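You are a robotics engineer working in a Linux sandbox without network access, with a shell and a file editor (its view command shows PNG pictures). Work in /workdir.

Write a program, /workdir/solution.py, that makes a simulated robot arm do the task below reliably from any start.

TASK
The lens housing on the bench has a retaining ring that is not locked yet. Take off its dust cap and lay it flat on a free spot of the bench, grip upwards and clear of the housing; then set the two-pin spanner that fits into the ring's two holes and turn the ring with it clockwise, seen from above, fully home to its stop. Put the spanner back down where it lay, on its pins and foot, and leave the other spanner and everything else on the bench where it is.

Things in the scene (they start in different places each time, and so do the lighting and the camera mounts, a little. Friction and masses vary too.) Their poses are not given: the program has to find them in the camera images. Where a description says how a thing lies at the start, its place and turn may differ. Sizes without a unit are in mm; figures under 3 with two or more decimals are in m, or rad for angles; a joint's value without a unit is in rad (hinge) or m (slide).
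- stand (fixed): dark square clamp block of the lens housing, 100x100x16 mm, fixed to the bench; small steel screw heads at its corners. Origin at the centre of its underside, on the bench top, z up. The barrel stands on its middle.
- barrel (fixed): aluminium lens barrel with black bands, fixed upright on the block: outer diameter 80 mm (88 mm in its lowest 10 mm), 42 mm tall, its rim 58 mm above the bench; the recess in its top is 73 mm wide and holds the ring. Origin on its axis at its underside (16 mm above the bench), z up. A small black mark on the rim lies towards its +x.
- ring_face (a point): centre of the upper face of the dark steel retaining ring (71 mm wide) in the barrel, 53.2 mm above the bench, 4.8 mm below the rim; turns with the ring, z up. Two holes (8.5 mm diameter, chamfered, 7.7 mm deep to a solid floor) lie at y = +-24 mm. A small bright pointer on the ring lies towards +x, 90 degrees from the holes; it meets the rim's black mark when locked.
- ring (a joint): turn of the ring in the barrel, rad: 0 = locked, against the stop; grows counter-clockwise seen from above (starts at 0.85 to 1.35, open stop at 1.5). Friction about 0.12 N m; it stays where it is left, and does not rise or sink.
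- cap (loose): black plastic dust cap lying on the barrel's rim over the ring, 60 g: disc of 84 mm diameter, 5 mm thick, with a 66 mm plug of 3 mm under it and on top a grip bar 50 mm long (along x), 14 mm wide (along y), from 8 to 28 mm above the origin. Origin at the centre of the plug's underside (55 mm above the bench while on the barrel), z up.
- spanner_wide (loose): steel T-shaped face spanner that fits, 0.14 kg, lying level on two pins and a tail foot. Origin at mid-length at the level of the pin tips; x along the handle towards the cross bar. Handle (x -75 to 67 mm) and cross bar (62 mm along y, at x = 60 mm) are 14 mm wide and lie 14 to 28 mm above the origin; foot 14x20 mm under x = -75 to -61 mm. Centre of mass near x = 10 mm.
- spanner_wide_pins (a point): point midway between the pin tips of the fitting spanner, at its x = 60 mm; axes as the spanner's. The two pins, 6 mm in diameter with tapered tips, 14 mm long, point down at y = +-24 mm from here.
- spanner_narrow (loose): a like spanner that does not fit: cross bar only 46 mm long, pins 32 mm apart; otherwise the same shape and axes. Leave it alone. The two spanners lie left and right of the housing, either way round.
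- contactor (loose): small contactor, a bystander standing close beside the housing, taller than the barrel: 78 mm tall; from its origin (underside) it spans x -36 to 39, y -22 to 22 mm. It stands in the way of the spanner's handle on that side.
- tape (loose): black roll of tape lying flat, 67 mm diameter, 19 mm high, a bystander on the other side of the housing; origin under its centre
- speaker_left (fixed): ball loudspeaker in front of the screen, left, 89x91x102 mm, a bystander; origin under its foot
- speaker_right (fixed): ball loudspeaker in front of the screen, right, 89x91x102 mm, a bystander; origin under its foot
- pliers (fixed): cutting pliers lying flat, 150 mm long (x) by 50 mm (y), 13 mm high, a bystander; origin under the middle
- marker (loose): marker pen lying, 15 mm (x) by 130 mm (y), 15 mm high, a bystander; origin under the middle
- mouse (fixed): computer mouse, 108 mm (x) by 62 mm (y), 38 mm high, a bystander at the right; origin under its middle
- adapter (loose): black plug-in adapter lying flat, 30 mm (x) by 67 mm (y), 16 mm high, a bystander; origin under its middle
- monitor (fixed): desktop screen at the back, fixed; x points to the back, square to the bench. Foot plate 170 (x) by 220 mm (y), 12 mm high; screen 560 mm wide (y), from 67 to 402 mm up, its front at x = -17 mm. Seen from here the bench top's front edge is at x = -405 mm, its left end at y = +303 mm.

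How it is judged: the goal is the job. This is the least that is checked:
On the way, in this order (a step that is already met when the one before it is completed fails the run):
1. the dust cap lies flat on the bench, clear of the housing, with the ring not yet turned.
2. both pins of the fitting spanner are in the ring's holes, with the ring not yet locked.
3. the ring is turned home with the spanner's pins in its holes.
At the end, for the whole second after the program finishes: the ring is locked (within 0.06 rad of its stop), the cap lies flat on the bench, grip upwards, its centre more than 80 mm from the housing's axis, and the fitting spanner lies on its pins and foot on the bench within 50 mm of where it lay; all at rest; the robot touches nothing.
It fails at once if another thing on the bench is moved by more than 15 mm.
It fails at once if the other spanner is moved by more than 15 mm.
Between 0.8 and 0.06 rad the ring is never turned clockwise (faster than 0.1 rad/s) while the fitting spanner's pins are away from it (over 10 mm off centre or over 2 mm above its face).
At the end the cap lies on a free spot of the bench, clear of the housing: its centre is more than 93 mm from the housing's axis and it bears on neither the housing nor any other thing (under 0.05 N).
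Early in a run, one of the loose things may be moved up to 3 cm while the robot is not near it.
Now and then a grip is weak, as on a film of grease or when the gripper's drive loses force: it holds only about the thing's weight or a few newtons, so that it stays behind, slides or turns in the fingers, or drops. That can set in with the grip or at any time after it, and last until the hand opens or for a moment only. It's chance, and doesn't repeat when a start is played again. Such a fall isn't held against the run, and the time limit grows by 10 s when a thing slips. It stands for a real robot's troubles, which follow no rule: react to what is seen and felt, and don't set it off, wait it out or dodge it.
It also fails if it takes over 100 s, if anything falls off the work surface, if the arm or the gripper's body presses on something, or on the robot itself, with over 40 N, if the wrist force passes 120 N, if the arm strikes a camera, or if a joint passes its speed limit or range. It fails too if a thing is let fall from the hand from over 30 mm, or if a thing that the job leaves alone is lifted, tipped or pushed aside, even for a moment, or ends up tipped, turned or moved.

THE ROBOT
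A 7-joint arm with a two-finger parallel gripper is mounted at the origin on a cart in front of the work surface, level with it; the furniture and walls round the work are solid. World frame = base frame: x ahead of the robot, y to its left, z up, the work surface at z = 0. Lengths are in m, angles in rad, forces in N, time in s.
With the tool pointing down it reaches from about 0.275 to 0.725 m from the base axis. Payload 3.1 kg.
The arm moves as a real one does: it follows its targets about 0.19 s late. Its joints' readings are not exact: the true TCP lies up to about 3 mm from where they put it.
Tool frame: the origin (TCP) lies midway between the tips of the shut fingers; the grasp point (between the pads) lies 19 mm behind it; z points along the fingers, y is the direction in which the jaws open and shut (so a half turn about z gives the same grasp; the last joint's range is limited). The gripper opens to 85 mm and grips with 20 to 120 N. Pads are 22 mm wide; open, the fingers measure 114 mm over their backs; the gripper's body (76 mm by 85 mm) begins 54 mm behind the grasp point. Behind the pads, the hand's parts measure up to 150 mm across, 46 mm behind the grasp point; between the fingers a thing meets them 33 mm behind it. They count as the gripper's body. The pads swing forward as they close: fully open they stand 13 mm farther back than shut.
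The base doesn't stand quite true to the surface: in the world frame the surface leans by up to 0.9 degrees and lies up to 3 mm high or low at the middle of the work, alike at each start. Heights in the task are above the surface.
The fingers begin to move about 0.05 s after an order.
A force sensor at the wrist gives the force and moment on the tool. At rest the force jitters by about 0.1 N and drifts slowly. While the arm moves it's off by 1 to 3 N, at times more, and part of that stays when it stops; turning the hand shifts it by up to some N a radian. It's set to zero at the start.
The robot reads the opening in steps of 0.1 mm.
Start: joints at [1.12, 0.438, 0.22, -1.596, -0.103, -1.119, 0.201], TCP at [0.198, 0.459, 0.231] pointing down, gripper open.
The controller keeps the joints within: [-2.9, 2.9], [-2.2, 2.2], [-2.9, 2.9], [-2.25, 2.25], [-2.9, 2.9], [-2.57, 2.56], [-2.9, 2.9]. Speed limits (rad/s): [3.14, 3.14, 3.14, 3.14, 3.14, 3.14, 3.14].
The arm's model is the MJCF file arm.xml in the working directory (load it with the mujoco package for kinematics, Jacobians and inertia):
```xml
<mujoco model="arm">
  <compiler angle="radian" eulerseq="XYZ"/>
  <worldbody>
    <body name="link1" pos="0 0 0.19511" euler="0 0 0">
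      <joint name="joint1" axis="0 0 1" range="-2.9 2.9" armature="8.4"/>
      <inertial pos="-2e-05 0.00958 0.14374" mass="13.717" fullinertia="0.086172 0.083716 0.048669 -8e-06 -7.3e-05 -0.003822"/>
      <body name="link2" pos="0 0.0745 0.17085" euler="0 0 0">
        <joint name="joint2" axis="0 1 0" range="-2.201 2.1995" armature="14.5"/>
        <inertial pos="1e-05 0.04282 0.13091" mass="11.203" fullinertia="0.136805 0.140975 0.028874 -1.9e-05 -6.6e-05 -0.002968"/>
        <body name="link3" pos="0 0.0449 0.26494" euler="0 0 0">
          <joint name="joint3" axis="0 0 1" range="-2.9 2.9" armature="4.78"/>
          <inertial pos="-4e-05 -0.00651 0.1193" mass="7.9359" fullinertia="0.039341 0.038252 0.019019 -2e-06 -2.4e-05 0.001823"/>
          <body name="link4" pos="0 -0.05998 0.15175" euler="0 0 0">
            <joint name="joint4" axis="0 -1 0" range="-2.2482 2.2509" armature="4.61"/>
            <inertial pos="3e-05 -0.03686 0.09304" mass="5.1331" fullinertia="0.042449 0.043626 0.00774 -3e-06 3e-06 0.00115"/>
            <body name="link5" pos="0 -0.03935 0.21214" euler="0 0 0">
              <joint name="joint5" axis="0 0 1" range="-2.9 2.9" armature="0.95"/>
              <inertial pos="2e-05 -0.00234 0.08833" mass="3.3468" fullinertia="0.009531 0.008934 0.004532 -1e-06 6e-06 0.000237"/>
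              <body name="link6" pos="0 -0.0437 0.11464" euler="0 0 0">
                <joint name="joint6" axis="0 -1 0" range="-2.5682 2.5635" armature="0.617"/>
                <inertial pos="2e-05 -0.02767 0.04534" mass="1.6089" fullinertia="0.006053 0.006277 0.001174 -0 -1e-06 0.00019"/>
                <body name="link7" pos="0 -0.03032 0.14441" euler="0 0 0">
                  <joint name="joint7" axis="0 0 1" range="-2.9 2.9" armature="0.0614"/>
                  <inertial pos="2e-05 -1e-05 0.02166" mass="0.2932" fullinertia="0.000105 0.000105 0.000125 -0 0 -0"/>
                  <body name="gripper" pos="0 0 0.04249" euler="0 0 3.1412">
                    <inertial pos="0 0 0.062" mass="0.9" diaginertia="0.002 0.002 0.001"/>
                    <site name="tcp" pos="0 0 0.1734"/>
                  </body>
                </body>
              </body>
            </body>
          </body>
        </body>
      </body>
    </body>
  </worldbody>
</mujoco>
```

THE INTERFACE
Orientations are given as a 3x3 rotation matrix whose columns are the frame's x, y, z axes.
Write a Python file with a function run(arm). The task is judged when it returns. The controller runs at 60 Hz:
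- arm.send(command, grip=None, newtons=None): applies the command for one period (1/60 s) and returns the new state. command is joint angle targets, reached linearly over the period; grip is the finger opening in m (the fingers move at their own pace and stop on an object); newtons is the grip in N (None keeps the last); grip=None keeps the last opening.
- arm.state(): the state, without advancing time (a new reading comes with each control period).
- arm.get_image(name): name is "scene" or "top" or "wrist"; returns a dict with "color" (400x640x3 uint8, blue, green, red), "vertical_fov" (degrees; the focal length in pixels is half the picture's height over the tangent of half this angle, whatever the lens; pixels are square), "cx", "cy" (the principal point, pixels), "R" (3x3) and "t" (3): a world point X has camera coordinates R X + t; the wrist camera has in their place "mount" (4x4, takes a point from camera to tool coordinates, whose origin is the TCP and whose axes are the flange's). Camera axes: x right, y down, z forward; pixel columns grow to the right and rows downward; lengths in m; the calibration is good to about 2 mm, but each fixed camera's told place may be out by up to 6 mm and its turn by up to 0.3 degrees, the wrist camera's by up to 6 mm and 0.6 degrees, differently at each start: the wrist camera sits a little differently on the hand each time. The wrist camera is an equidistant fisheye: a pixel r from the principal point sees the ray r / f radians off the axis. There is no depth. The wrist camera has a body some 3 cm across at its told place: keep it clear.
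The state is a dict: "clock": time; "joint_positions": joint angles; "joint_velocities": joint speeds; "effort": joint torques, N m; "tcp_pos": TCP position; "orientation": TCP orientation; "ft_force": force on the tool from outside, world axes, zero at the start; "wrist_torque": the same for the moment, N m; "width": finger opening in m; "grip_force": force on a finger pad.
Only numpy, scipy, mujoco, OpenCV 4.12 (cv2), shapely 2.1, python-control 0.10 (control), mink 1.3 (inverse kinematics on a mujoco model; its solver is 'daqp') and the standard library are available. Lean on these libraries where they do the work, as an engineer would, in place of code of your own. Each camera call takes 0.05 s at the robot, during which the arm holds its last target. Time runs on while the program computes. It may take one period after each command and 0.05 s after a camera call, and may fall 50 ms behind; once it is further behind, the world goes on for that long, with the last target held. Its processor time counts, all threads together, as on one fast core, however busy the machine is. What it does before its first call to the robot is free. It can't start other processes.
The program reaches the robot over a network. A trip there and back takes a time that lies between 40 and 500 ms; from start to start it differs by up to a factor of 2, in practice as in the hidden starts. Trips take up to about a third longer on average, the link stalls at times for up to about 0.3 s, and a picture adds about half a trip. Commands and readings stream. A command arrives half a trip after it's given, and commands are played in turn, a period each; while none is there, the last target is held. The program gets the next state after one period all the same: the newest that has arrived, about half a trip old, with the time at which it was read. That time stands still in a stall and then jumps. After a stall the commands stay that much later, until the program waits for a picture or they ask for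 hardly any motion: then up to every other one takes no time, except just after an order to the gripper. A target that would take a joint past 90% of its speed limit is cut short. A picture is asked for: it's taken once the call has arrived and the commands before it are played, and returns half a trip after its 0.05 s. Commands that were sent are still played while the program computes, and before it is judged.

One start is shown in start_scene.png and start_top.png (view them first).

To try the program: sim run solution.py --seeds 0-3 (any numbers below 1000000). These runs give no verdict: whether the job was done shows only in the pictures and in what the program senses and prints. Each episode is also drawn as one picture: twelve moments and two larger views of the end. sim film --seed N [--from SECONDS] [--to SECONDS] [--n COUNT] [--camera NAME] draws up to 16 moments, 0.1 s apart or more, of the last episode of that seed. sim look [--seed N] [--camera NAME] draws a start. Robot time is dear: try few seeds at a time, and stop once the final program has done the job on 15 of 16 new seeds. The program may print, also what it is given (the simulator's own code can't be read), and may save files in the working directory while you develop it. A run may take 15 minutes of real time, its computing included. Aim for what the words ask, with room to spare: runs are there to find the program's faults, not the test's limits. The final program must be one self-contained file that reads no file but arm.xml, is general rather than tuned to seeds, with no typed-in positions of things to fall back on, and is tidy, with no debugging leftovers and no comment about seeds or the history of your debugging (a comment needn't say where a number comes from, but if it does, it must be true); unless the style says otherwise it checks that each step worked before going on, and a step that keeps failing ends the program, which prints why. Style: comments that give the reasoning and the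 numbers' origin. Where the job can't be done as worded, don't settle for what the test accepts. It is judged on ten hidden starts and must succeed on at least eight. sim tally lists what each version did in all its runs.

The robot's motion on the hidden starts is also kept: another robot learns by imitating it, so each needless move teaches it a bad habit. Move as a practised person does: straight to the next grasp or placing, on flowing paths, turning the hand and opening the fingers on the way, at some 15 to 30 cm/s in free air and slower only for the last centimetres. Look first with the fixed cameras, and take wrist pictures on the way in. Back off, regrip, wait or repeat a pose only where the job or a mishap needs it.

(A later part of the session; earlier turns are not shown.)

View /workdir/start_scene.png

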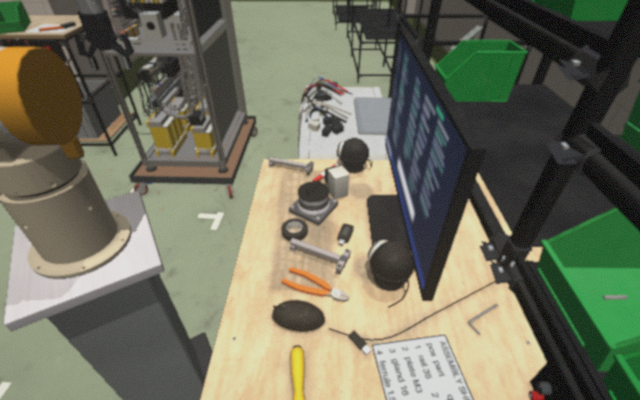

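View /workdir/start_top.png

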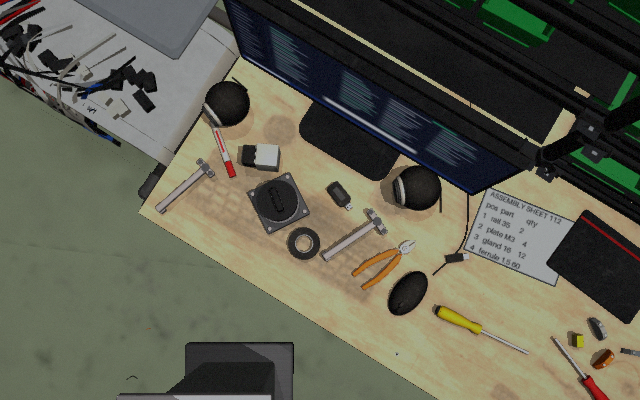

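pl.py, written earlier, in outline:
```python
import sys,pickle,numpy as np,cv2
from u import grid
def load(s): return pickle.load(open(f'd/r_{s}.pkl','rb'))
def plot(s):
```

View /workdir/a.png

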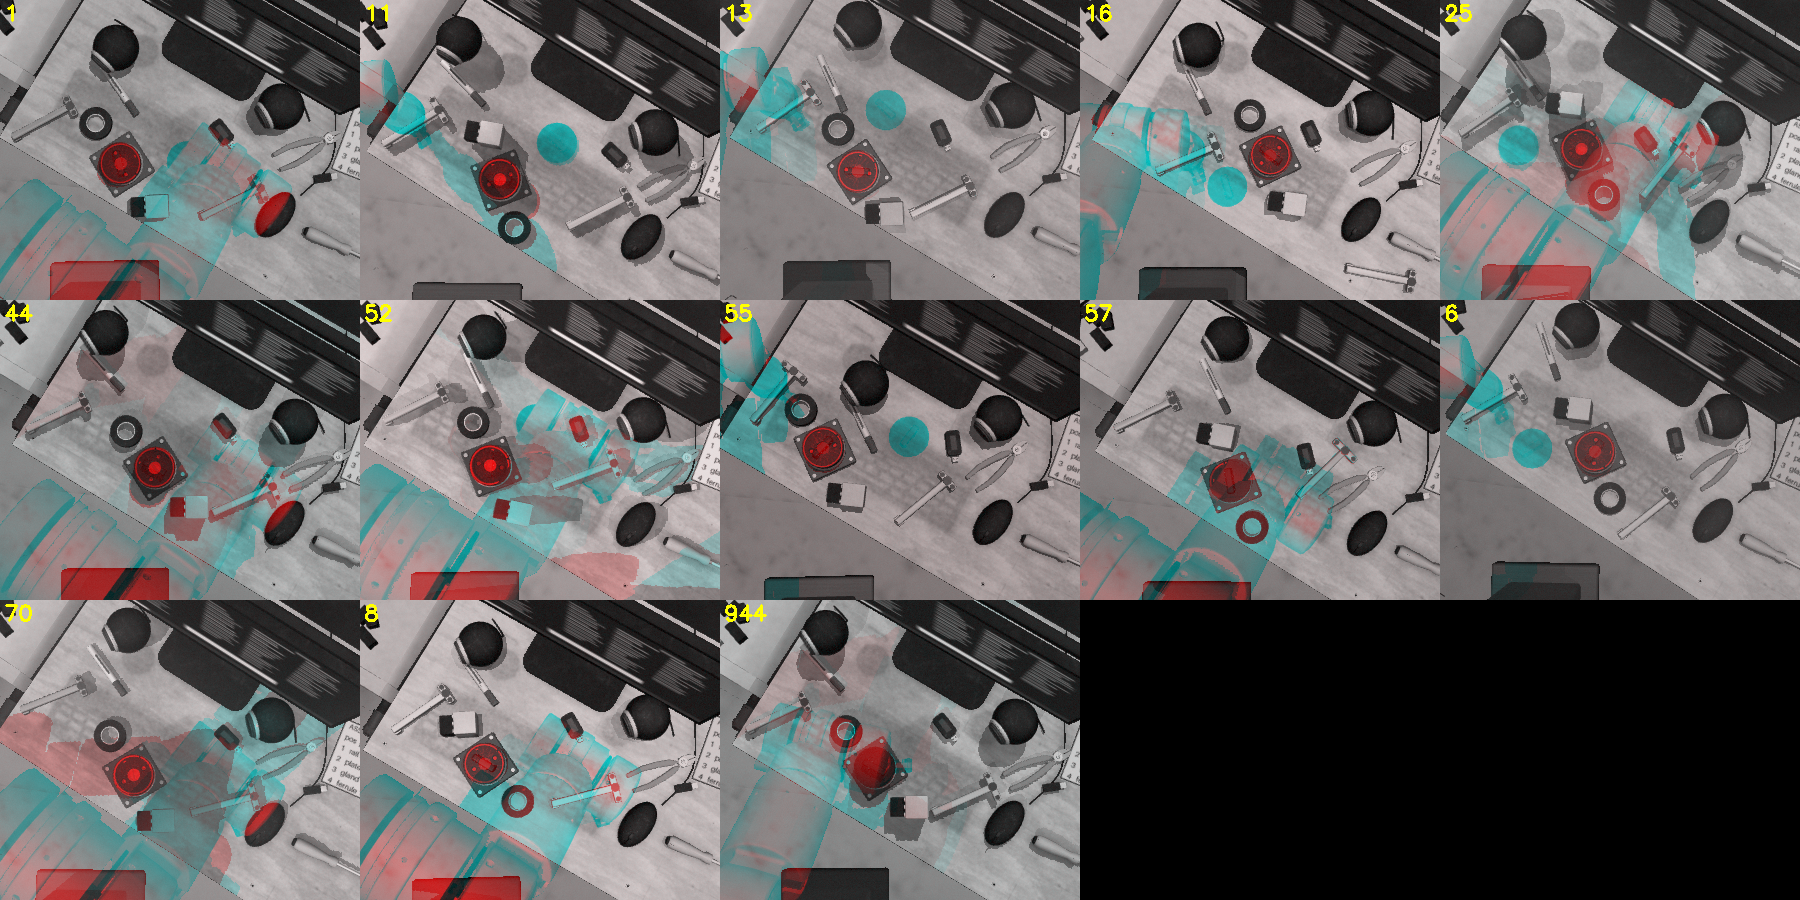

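```bash
cd /workdir && python - <<'E'
from pl import *
import glob
for fn in sorted(glob.glob('d/r_*.pkl')):
    r=pickle.load(open(fn,'rb')); L=r['log']; e=[x for x in r['ev'] if x[0] in('pick_spanner','approach_spanner')]; a=[x for x in r['ev'] if x[0]=='aim_at_ring']
    if not a: continue
    T=np.array([l[0] for l in L[e[0][1]:a[0][1]]]); st=np.where((np.abs(np.diff(T,axis=0)).sum(1)<1e-9)&(T[1:,2]>.07))[0]
    print(fn[4:-4],((T[-1]-T[st[-1]])[:2]*1e3).round(0),end='; ')
E
echo; sim run solution.py --seeds 100-103
```

```text
1 [-0. -2.]; 11 [-1.  1.]; 13 [-0. -0.]; 16 [-0.  2.]; 25 [ 0. -2.]; 44 [-2.  1.]; 55 [0. 1.]; 57 [ 3. -1.]; 6 [ 2. -0.]; 8 [-1.  1.]; 
seed 100: ran (25.04 s, 0.39 s of it while the program computed)
  peaks (forces smoothed over 0.04 s; joint_speed as a share of its limit): {'wrist_N': 20.45, 'joint_speed': 0.39}
  printed:
    the ring's pointer stands -0.006 rad from the mark
    done: cap on the bench, ring at its stop, spanner back in its place
seed 101: ran (25.5 s, 0.42 s of it while the program computed)
  peaks (forces smoothed over 0.04 s; joint_speed as a share of its limit): {'wrist_N': 19.33, 'joint_speed': 0.58}
  printed:
    the ring's pointer stands 0.004 rad from the mark
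    done: cap on the bench, ring at its stop, spanner back in its place
seed 102: ran (26.3 s, 0.48 s of it while the program computed)
  peaks (forces smoothed over 0.04 s; joint_speed as a share of its limit): {'wrist_N': 31.53, 'joint_speed': 0.55}
  printed:
    the ring's pointer stands -0.017 rad from the mark
    done: cap on the bench, ring at its stop, spanner back in its place
seed 103: ran (26.21 s, 0.42 s of it while the program computed)
  peaks (forces smoothed over 0.04 s; joint_speed as a share of its limit): {'wrist_N': 23.0, 'joint_speed': 0.58}
  printed:
    the ring's pointer stands -0.008 rad from the mark
    done: cap on the bench, ring at its stop, spanner back in its place
seed 100 drawn, picture: /workdir/pics/film_51_100.png
seed 101 drawn, picture: /workdir/pics/film_51_101.png
seed 102 drawn, picture: /workdir/pics/film_51_102.png
seed 103 drawn, picture: /workdir/pics/film_51_103.png
4 run
```

```bash
cd /workdir && cat > ends.py <<'E'
import sys,glob,cv2,numpy as np
A=[]
for s in sys.argv[1:]:
    f=max(glob.glob(f'pics/film_*_{s}.png'),key=lambda f:int(f.split('_')[1])); im=cv2.imread(f)
    row=np.hstack([im[675:,:600][60:400,100:560],cv2.resize(im[675:,600:][90:430,80:540],(460,340))]); cv2.putText(row,s,(5,25),0,.8,(0,255,255),2)
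    A.append((cv2.resize(im[:225,:300][60:210,70:230],(363,340)),row))
R=[np.hstack(a) for a in A]
cv2.imwrite('a.png',np.vstack(R))
E
python ends.py 100 101 102 103; sim run solution.py --seeds 104-107
```

View /workdir/a.png

```text
seed 104: ran (23.19 s, 0.42 s of it while the program computed)
  peaks (forces smoothed over 0.04 s; joint_speed as a share of its limit): {'wrist_N': 20.72, 'joint_speed': 0.58}
  printed:
    the ring's pointer stands 0.003 rad from the mark
    done: cap on the bench, ring at its stop, spanner back in its place
seed 105: ran (27.22 s, 0.54 s of it while the program computed)
  peaks (forces smoothed over 0.04 s; joint_speed as a share of its limit): {'wrist_N': 13.1, 'joint_speed': 0.36}
  printed:
    the ring's pointer stands -0.001 rad from the mark
    done: cap on the bench, ring at its stop, spanner back in its place
seed 106: ran (25.47 s, 0.38 s of it while the program computed)
  peaks (forces smoothed over 0.04 s; joint_speed as a share of its limit): {'wrist_N': 15.74, 'joint_speed': 0.57}
  printed:
    the ring's pointer stands -0.011 rad from the mark
    done: cap on the bench, ring at its stop, spanner back in its place
seed 107: ran (26.55 s, 0.42 s of it while the program computed)
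  peaks (forces smoothed over 0.04 s; joint_speed as a share of its limit): {'wrist_N': 15.33, 'joint_speed': 0.41}
  printed:
    the ring's pointer stands 0.009 rad from the mark
    done: cap on the bench, ring at its stop, spanner back in its place
seed 104 drawn, picture: /workdir/pics/film_55_104.png
seed 105 drawn, picture: /workdir/pics/film_55_105.png
seed 106 drawn, picture: /workdir/pics/film_55_106.png
seed 107 drawn, picture: /workdir/pics/film_55_107.png
4 run
```

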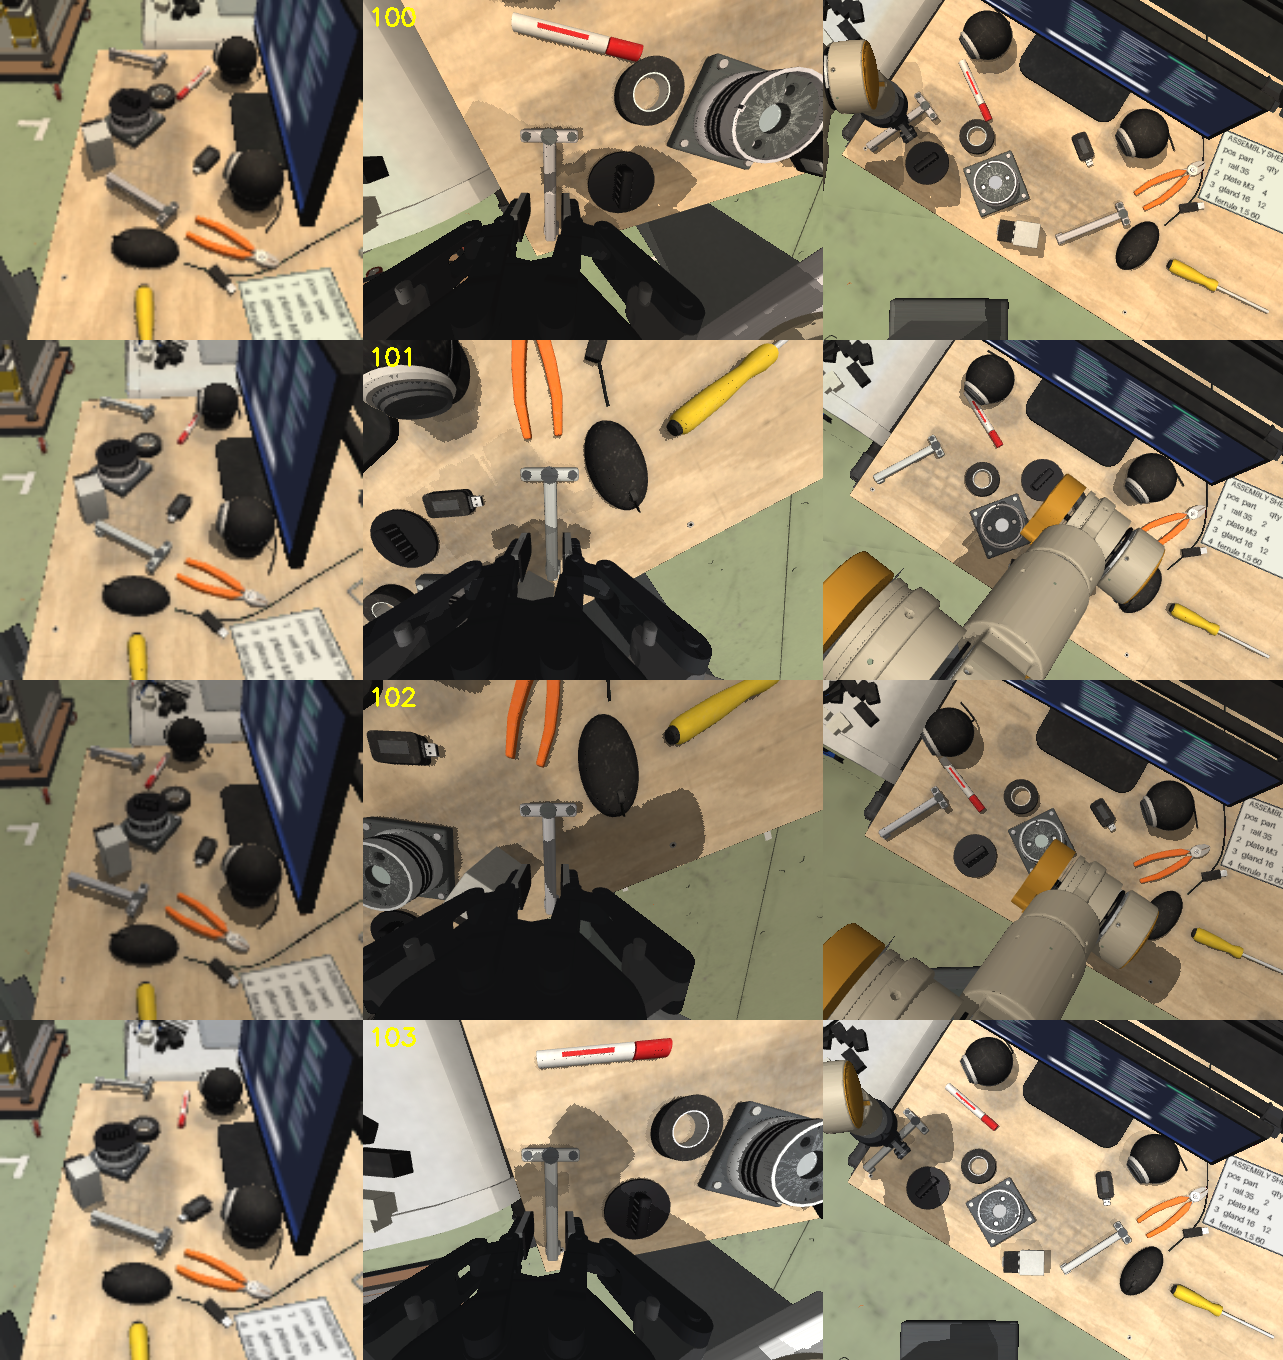

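```bash
cd /workdir && sim run solution.py --seeds 108-111 | grep -v drawn; python ends.py 104 105 106 107; cp a.png b.png; python ends.py 108 109 110 111; python -c "
import cv2,numpy as np; cv2.imwrite('a.png',np.hstack([cv2.imread('b.png')[:,363:],cv2.imread('a.png')[:,363:]]))"; sim tally | tail -2
```

View /workdir/a.png

```text
seed 108: ran (24.93 s, 0.51 s of it while the program computed)
  peaks (forces smoothed over 0.04 s; joint_speed as a share of its limit): {'wrist_N': 14.06, 'joint_speed': 0.66}
  printed:
    the ring's pointer stands 0.020 rad from the mark
    done: cap on the bench, ring at its stop, spanner back in its place
seed 109: ran (26.92 s, 0.6 s of it while the program computed)
  peaks (forces smoothed over 0.04 s; joint_speed as a share of its limit): {'wrist_N': 24.13, 'joint_speed': 0.59}
  printed:
    the ring's pointer stands -0.004 rad from the mark
    done: cap on the bench, ring at its stop, spanner back in its place
seed 110: ran (27.15 s, 0.42 s of it while the program computed)
  peaks (forces smoothed over 0.04 s; joint_speed as a share of its limit): {'wrist_N': 20.18, 'joint_speed': 0.69}
  printed:
    the ring's pointer stands -0.001 rad from the mark
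    done: cap on the bench, ring at its stop, spanner back in its place
seed 111: ran (25.85 s, 0.42 s of it while the program computed)
  peaks (forces smoothed over 0.04 s; joint_speed as a share of its limit): {'wrist_N': 18.45, 'joint_speed': 0.54}
  printed:
    the ring's pointer stands -0.004 rad from the mark
    done: cap on the bench, ring at its stop, spanner back in its place
4 run
version 23, hk.py: 1 runs, on seeds 8; peak wrist force 12 N, highest fall 610 mm, largest shift of a thing to be left alone 1144 mm
version 24, solution.py as it stands: 12 runs, on seeds 100-111; peak wrist force 32 N, highest fall 0 mm, largest shift of a thing to be left alone 2 mm
```

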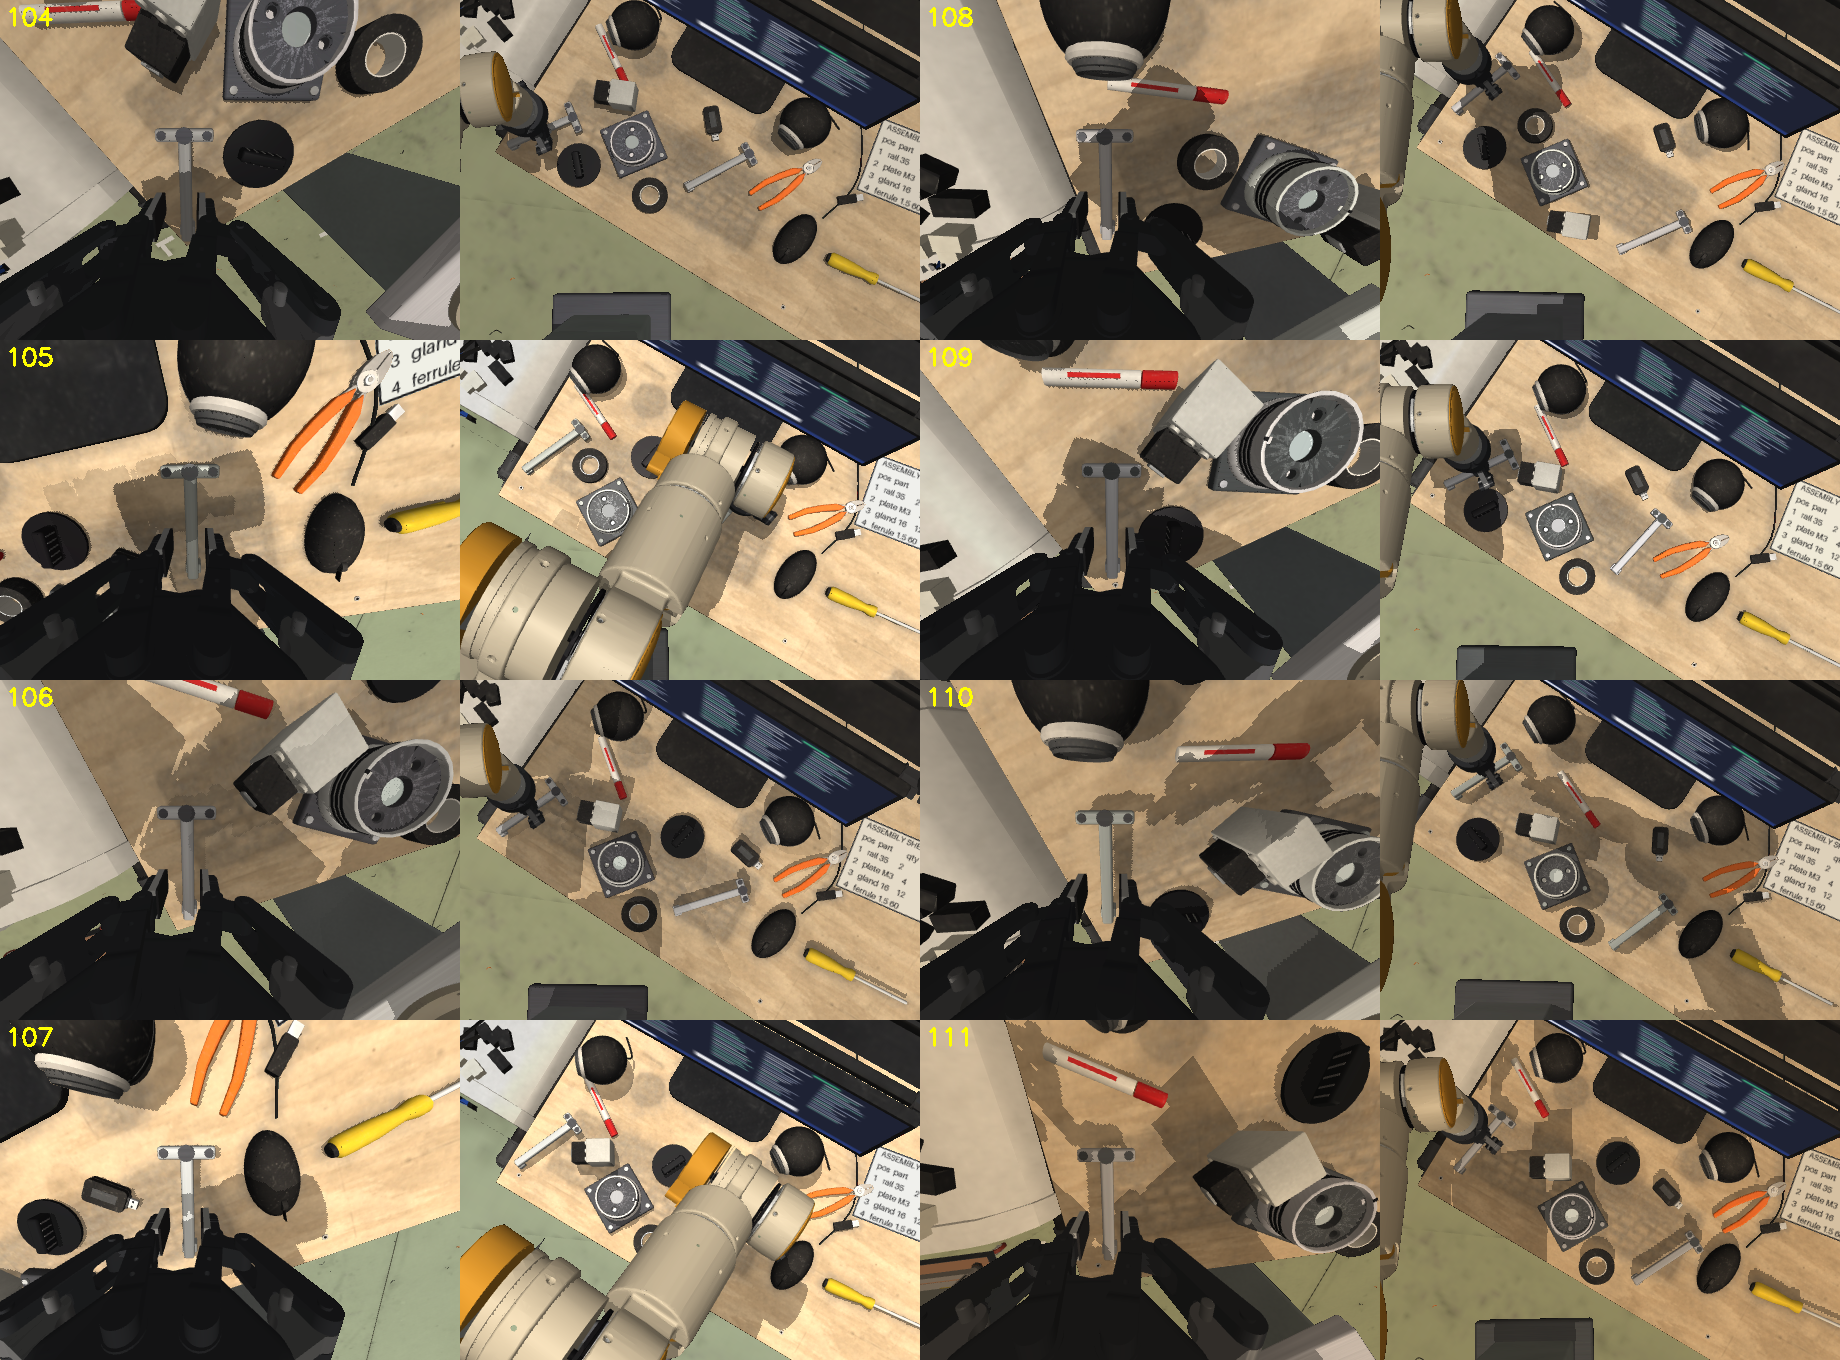

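```bash
cd /workdir && sim run solution.py --seeds 112-115 | grep -v drawn; python ends.py 112 113 114 115; python -c "
import cv2,numpy as np; a=cv2.imread('a.png')[:,363:]; f=cv2.imread('pics/film_55_104.png'); z=np.vstack([cv2.resize(f[675+200:675+300,600+150:600+250],(680,680),interpolation=2),cv2.resize(f[675+150:675+290,290:430],(680,680),interpolation=2)]); cv2.imwrite('a.png',np.hstack([a,z]))"; sim tally; cmp <(cat src/[a-e]_*.py) solution.py && grep -n "open(\|seed\|pickle" solution.py
```

View /workdir/a.png

```text
seed 112: ran (28.16 s, 0.42 s of it while the program computed)
  peaks (forces smoothed over 0.04 s; joint_speed as a share of its limit): {'wrist_N': 18.39, 'joint_speed': 0.68}
  printed:
    the ring's pointer stands 0.007 rad from the mark
    done: cap on the bench, ring at its stop, spanner back in its place
seed 113: ran (25.22 s, 0.45 s of it while the program computed)
  peaks (forces smoothed over 0.04 s; joint_speed as a share of its limit): {'wrist_N': 17.99, 'joint_speed': 0.48}
  printed:
    the ring's pointer stands -0.009 rad from the mark
    done: cap on the bench, ring at its stop, spanner back in its place
seed 114: ran (27.07 s, 0.43 s of it while the program computed)
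  peaks (forces smoothed over 0.04 s; joint_speed as a share of its limit): {'wrist_N': 19.26, 'joint_speed': 0.65}
  printed:
    the ring's pointer stands -0.011 rad from the mark
    done: cap on the bench, ring at its stop, spanner back in its place
seed 115: ran (36.26 s, 0.49 s of it while the program computed)
  peaks (forces smoothed over 0.04 s; joint_speed as a share of its limit): {'wrist_N': 19.62, 'joint_speed': 0.42}
  printed:
    the stop was felt at the mark, but the top camera can't see the ring to confirm it
    done: cap on the bench, ring at its stop, spanner back in its place
4 run
versions 1-12: 35 runs
version 13, rec.py: 2 runs, on seeds 16,55; peak wrist force 33 N, highest fall 0 mm, largest shift of a thing to be left alone 1 mm
version 14, hk.py: 1 runs, on seeds 6; peak wrist force 17 N, highest fall 0 mm, largest shift of a thing to be left alone 1 mm
version 15, hk.py: 1 runs, on seeds 11; peak wrist force 14 N, highest fall 788 mm, largest shift of a thing to be left alone 987 mm
version 16, hk.py: 1 runs, on seeds 44; peak wrist force 17 N, highest fall 19 mm, largest shift of a thing to be left alone 90 mm
version 17, hk.py: 1 runs, on seeds 44; peak wrist force 120 N, highest fall 0 mm, largest shift of a thing to be left alone 0 mm
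version 18, hk.py: 1 runs, on seeds 44; peak wrist force 19 N, highest fall 0 mm, largest shift of a thing to be left alone 0 mm
version 19, hk.py: 1 runs, on seeds 57; peak wrist force 94 N, highest fall 54 mm, largest shift of a thing to be left alone 3 mm
version 20, hw.py: 1 runs, on seeds 13; peak wrist force 30 N, highest fall 0 mm, largest shift of a thing to be left alone 1 mm
version 21, hk.py: 1 runs, on seeds 44; peak wrist force 15 N, highest fall 16 mm, largest shift of a thing to be left alone 93 mm
version 22, hk.py: 1 runs, on seeds 44; peak wrist force 16 N, highest fall 16 mm, largest shift of a thing to be left alone 1 mm
version 23, hk.py: 1 runs, on seeds 8; peak wrist force 12 N, highest fall 610 mm, largest shift of a thing to be left alone 1144 mm
version 24, solution.py as it stands: 16 runs, on seeds 100-115; peak wrist force 32 N, highest fall 0 mm, largest shift of a thing to be left alone 2 mm
```

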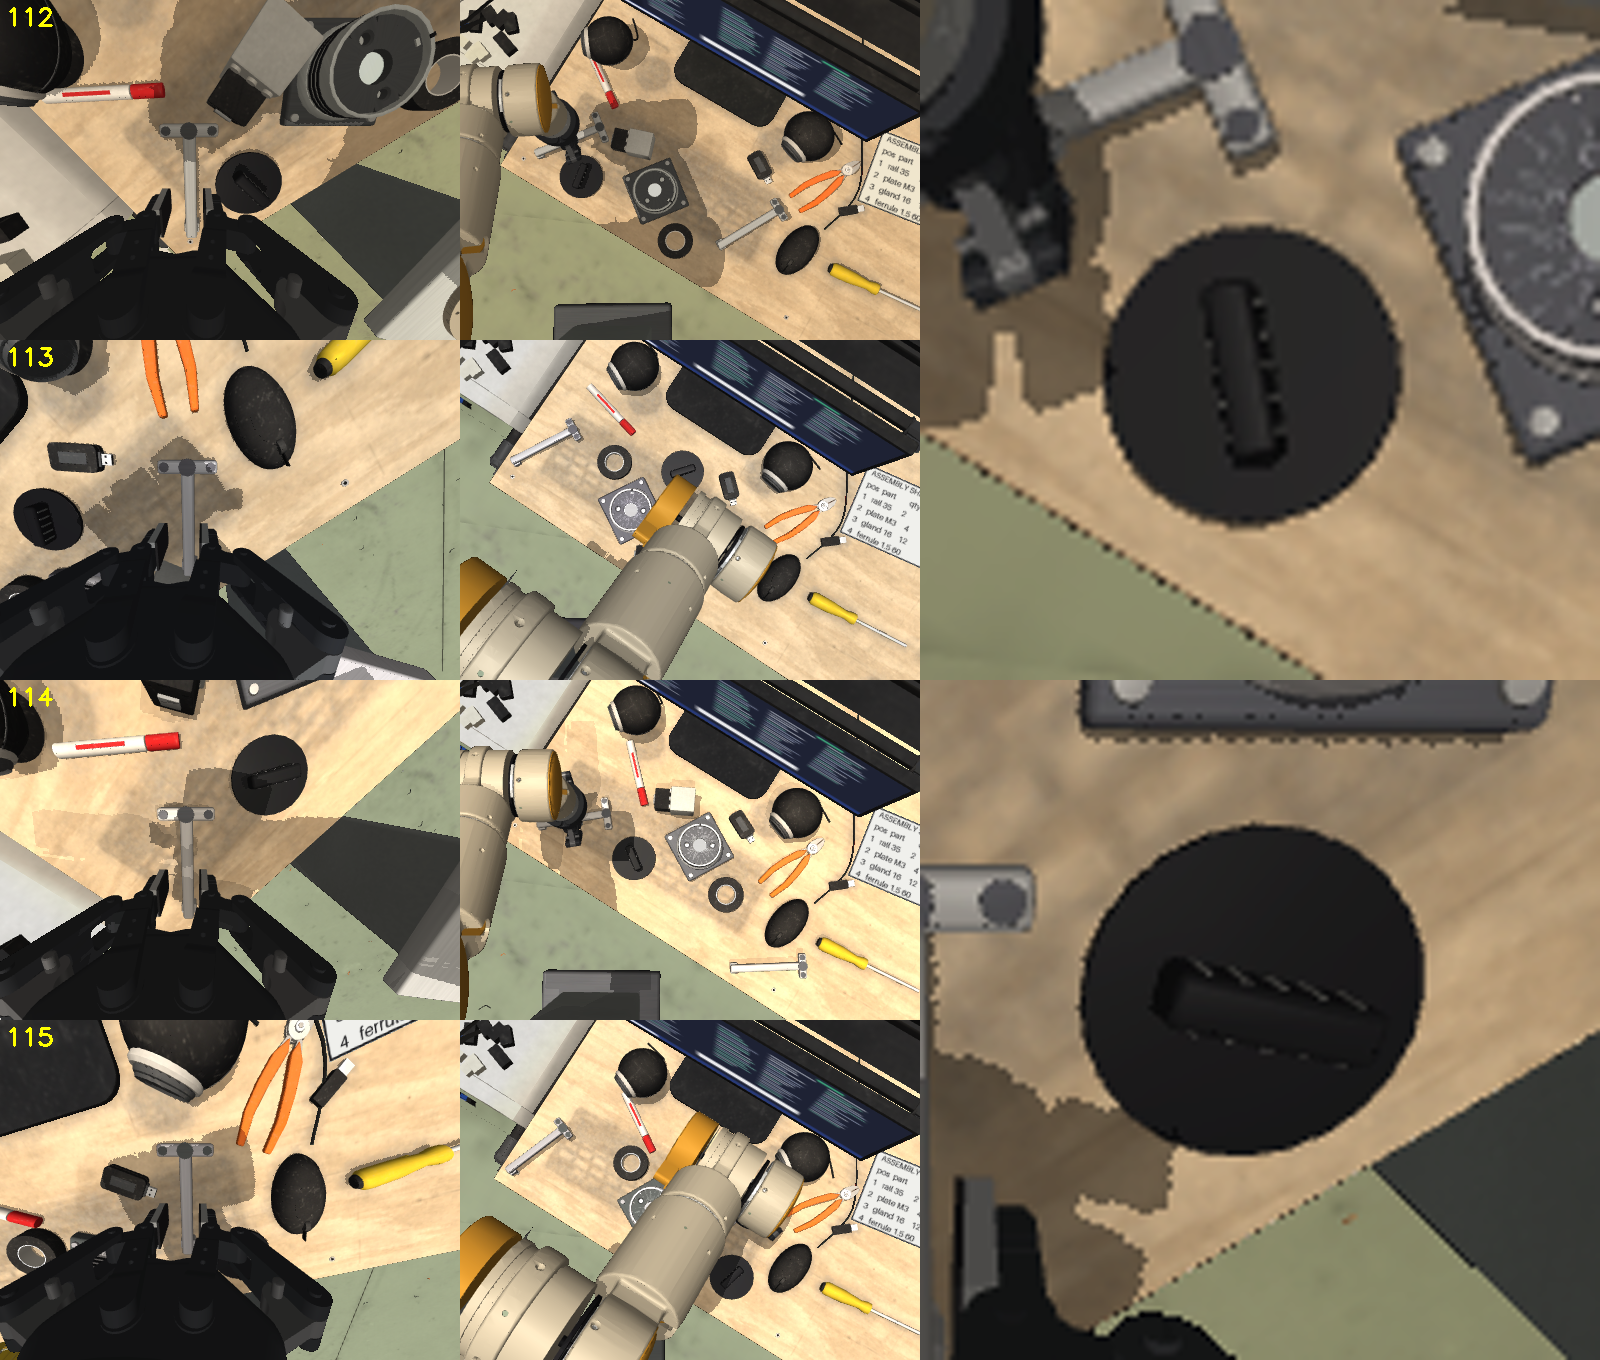

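```bash
cd /workdir && sim film --seed 115 --from 13 --to 34 --n 16 --camera wrist
```

```text
picture: /workdir/pics/part_1_115.png
```

View /workdir/pics/part_1_115.png

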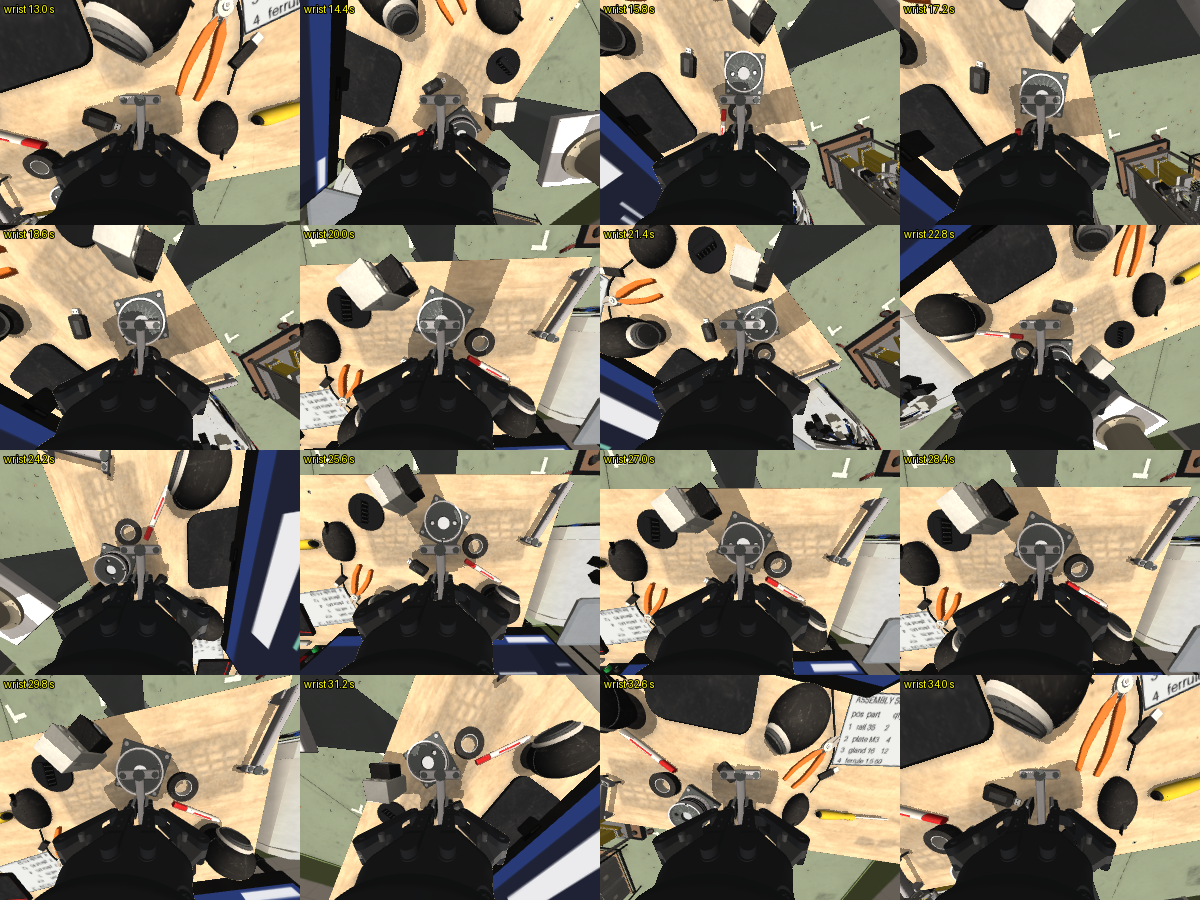

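```bash
cd /workdir && sim film --seed 115 --from 31.1 --to 31.4 --n 2 --camera wrist && python -c "
import cv2,glob; im=cv2.imread('pics/part_2_115.png'); print(im.shape); h,w=im.shape[:2]; cv2.imwrite('a.png',cv2.resize(im,None,fx=1800/w,fy=1800/w,interpolation=2))"
```

View /workdir/a.png

```text
picture: /workdir/pics/part_2_115.png
(450, 1200, 3)
```

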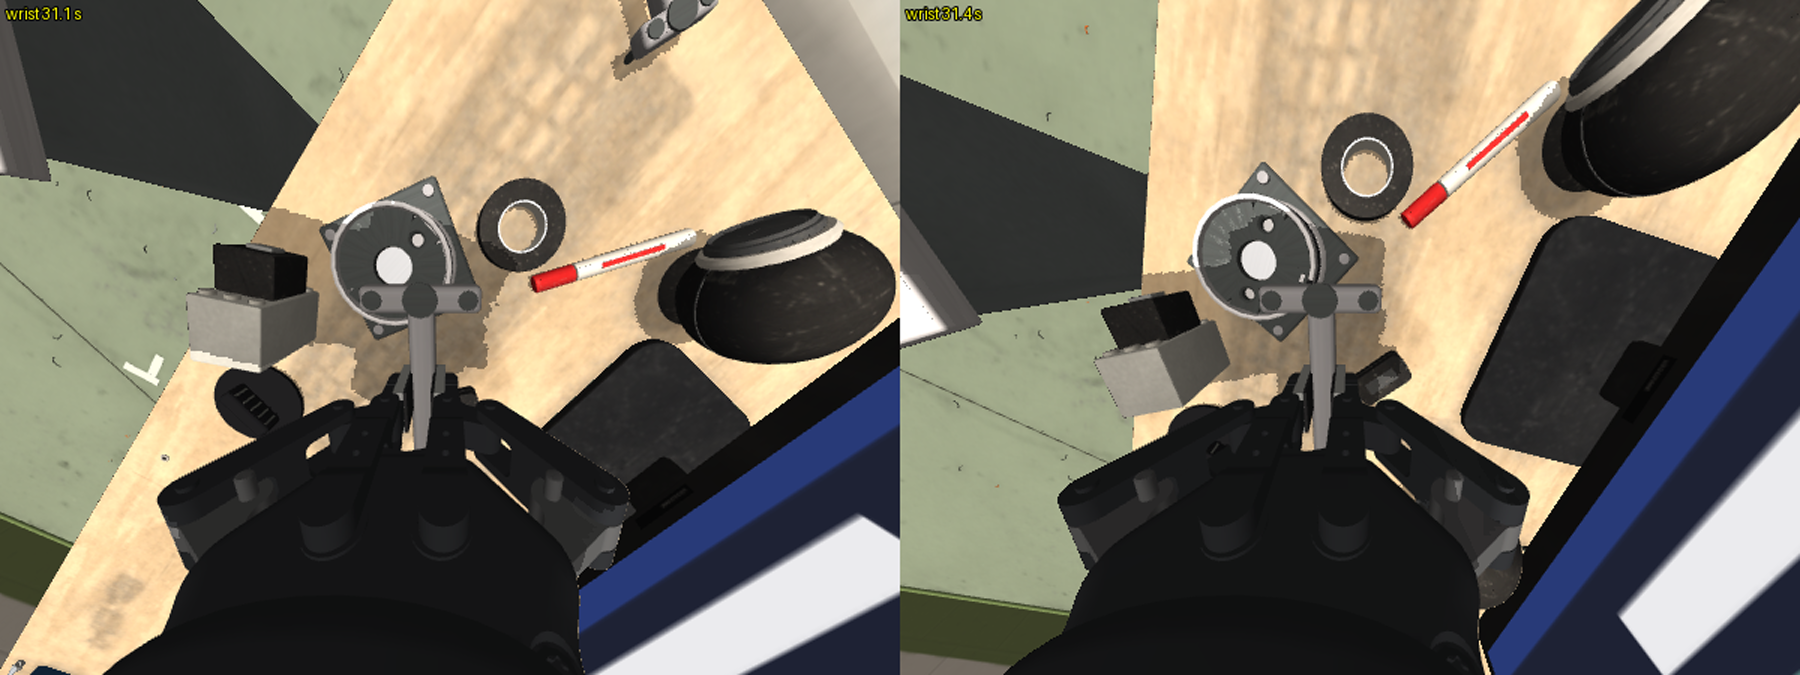

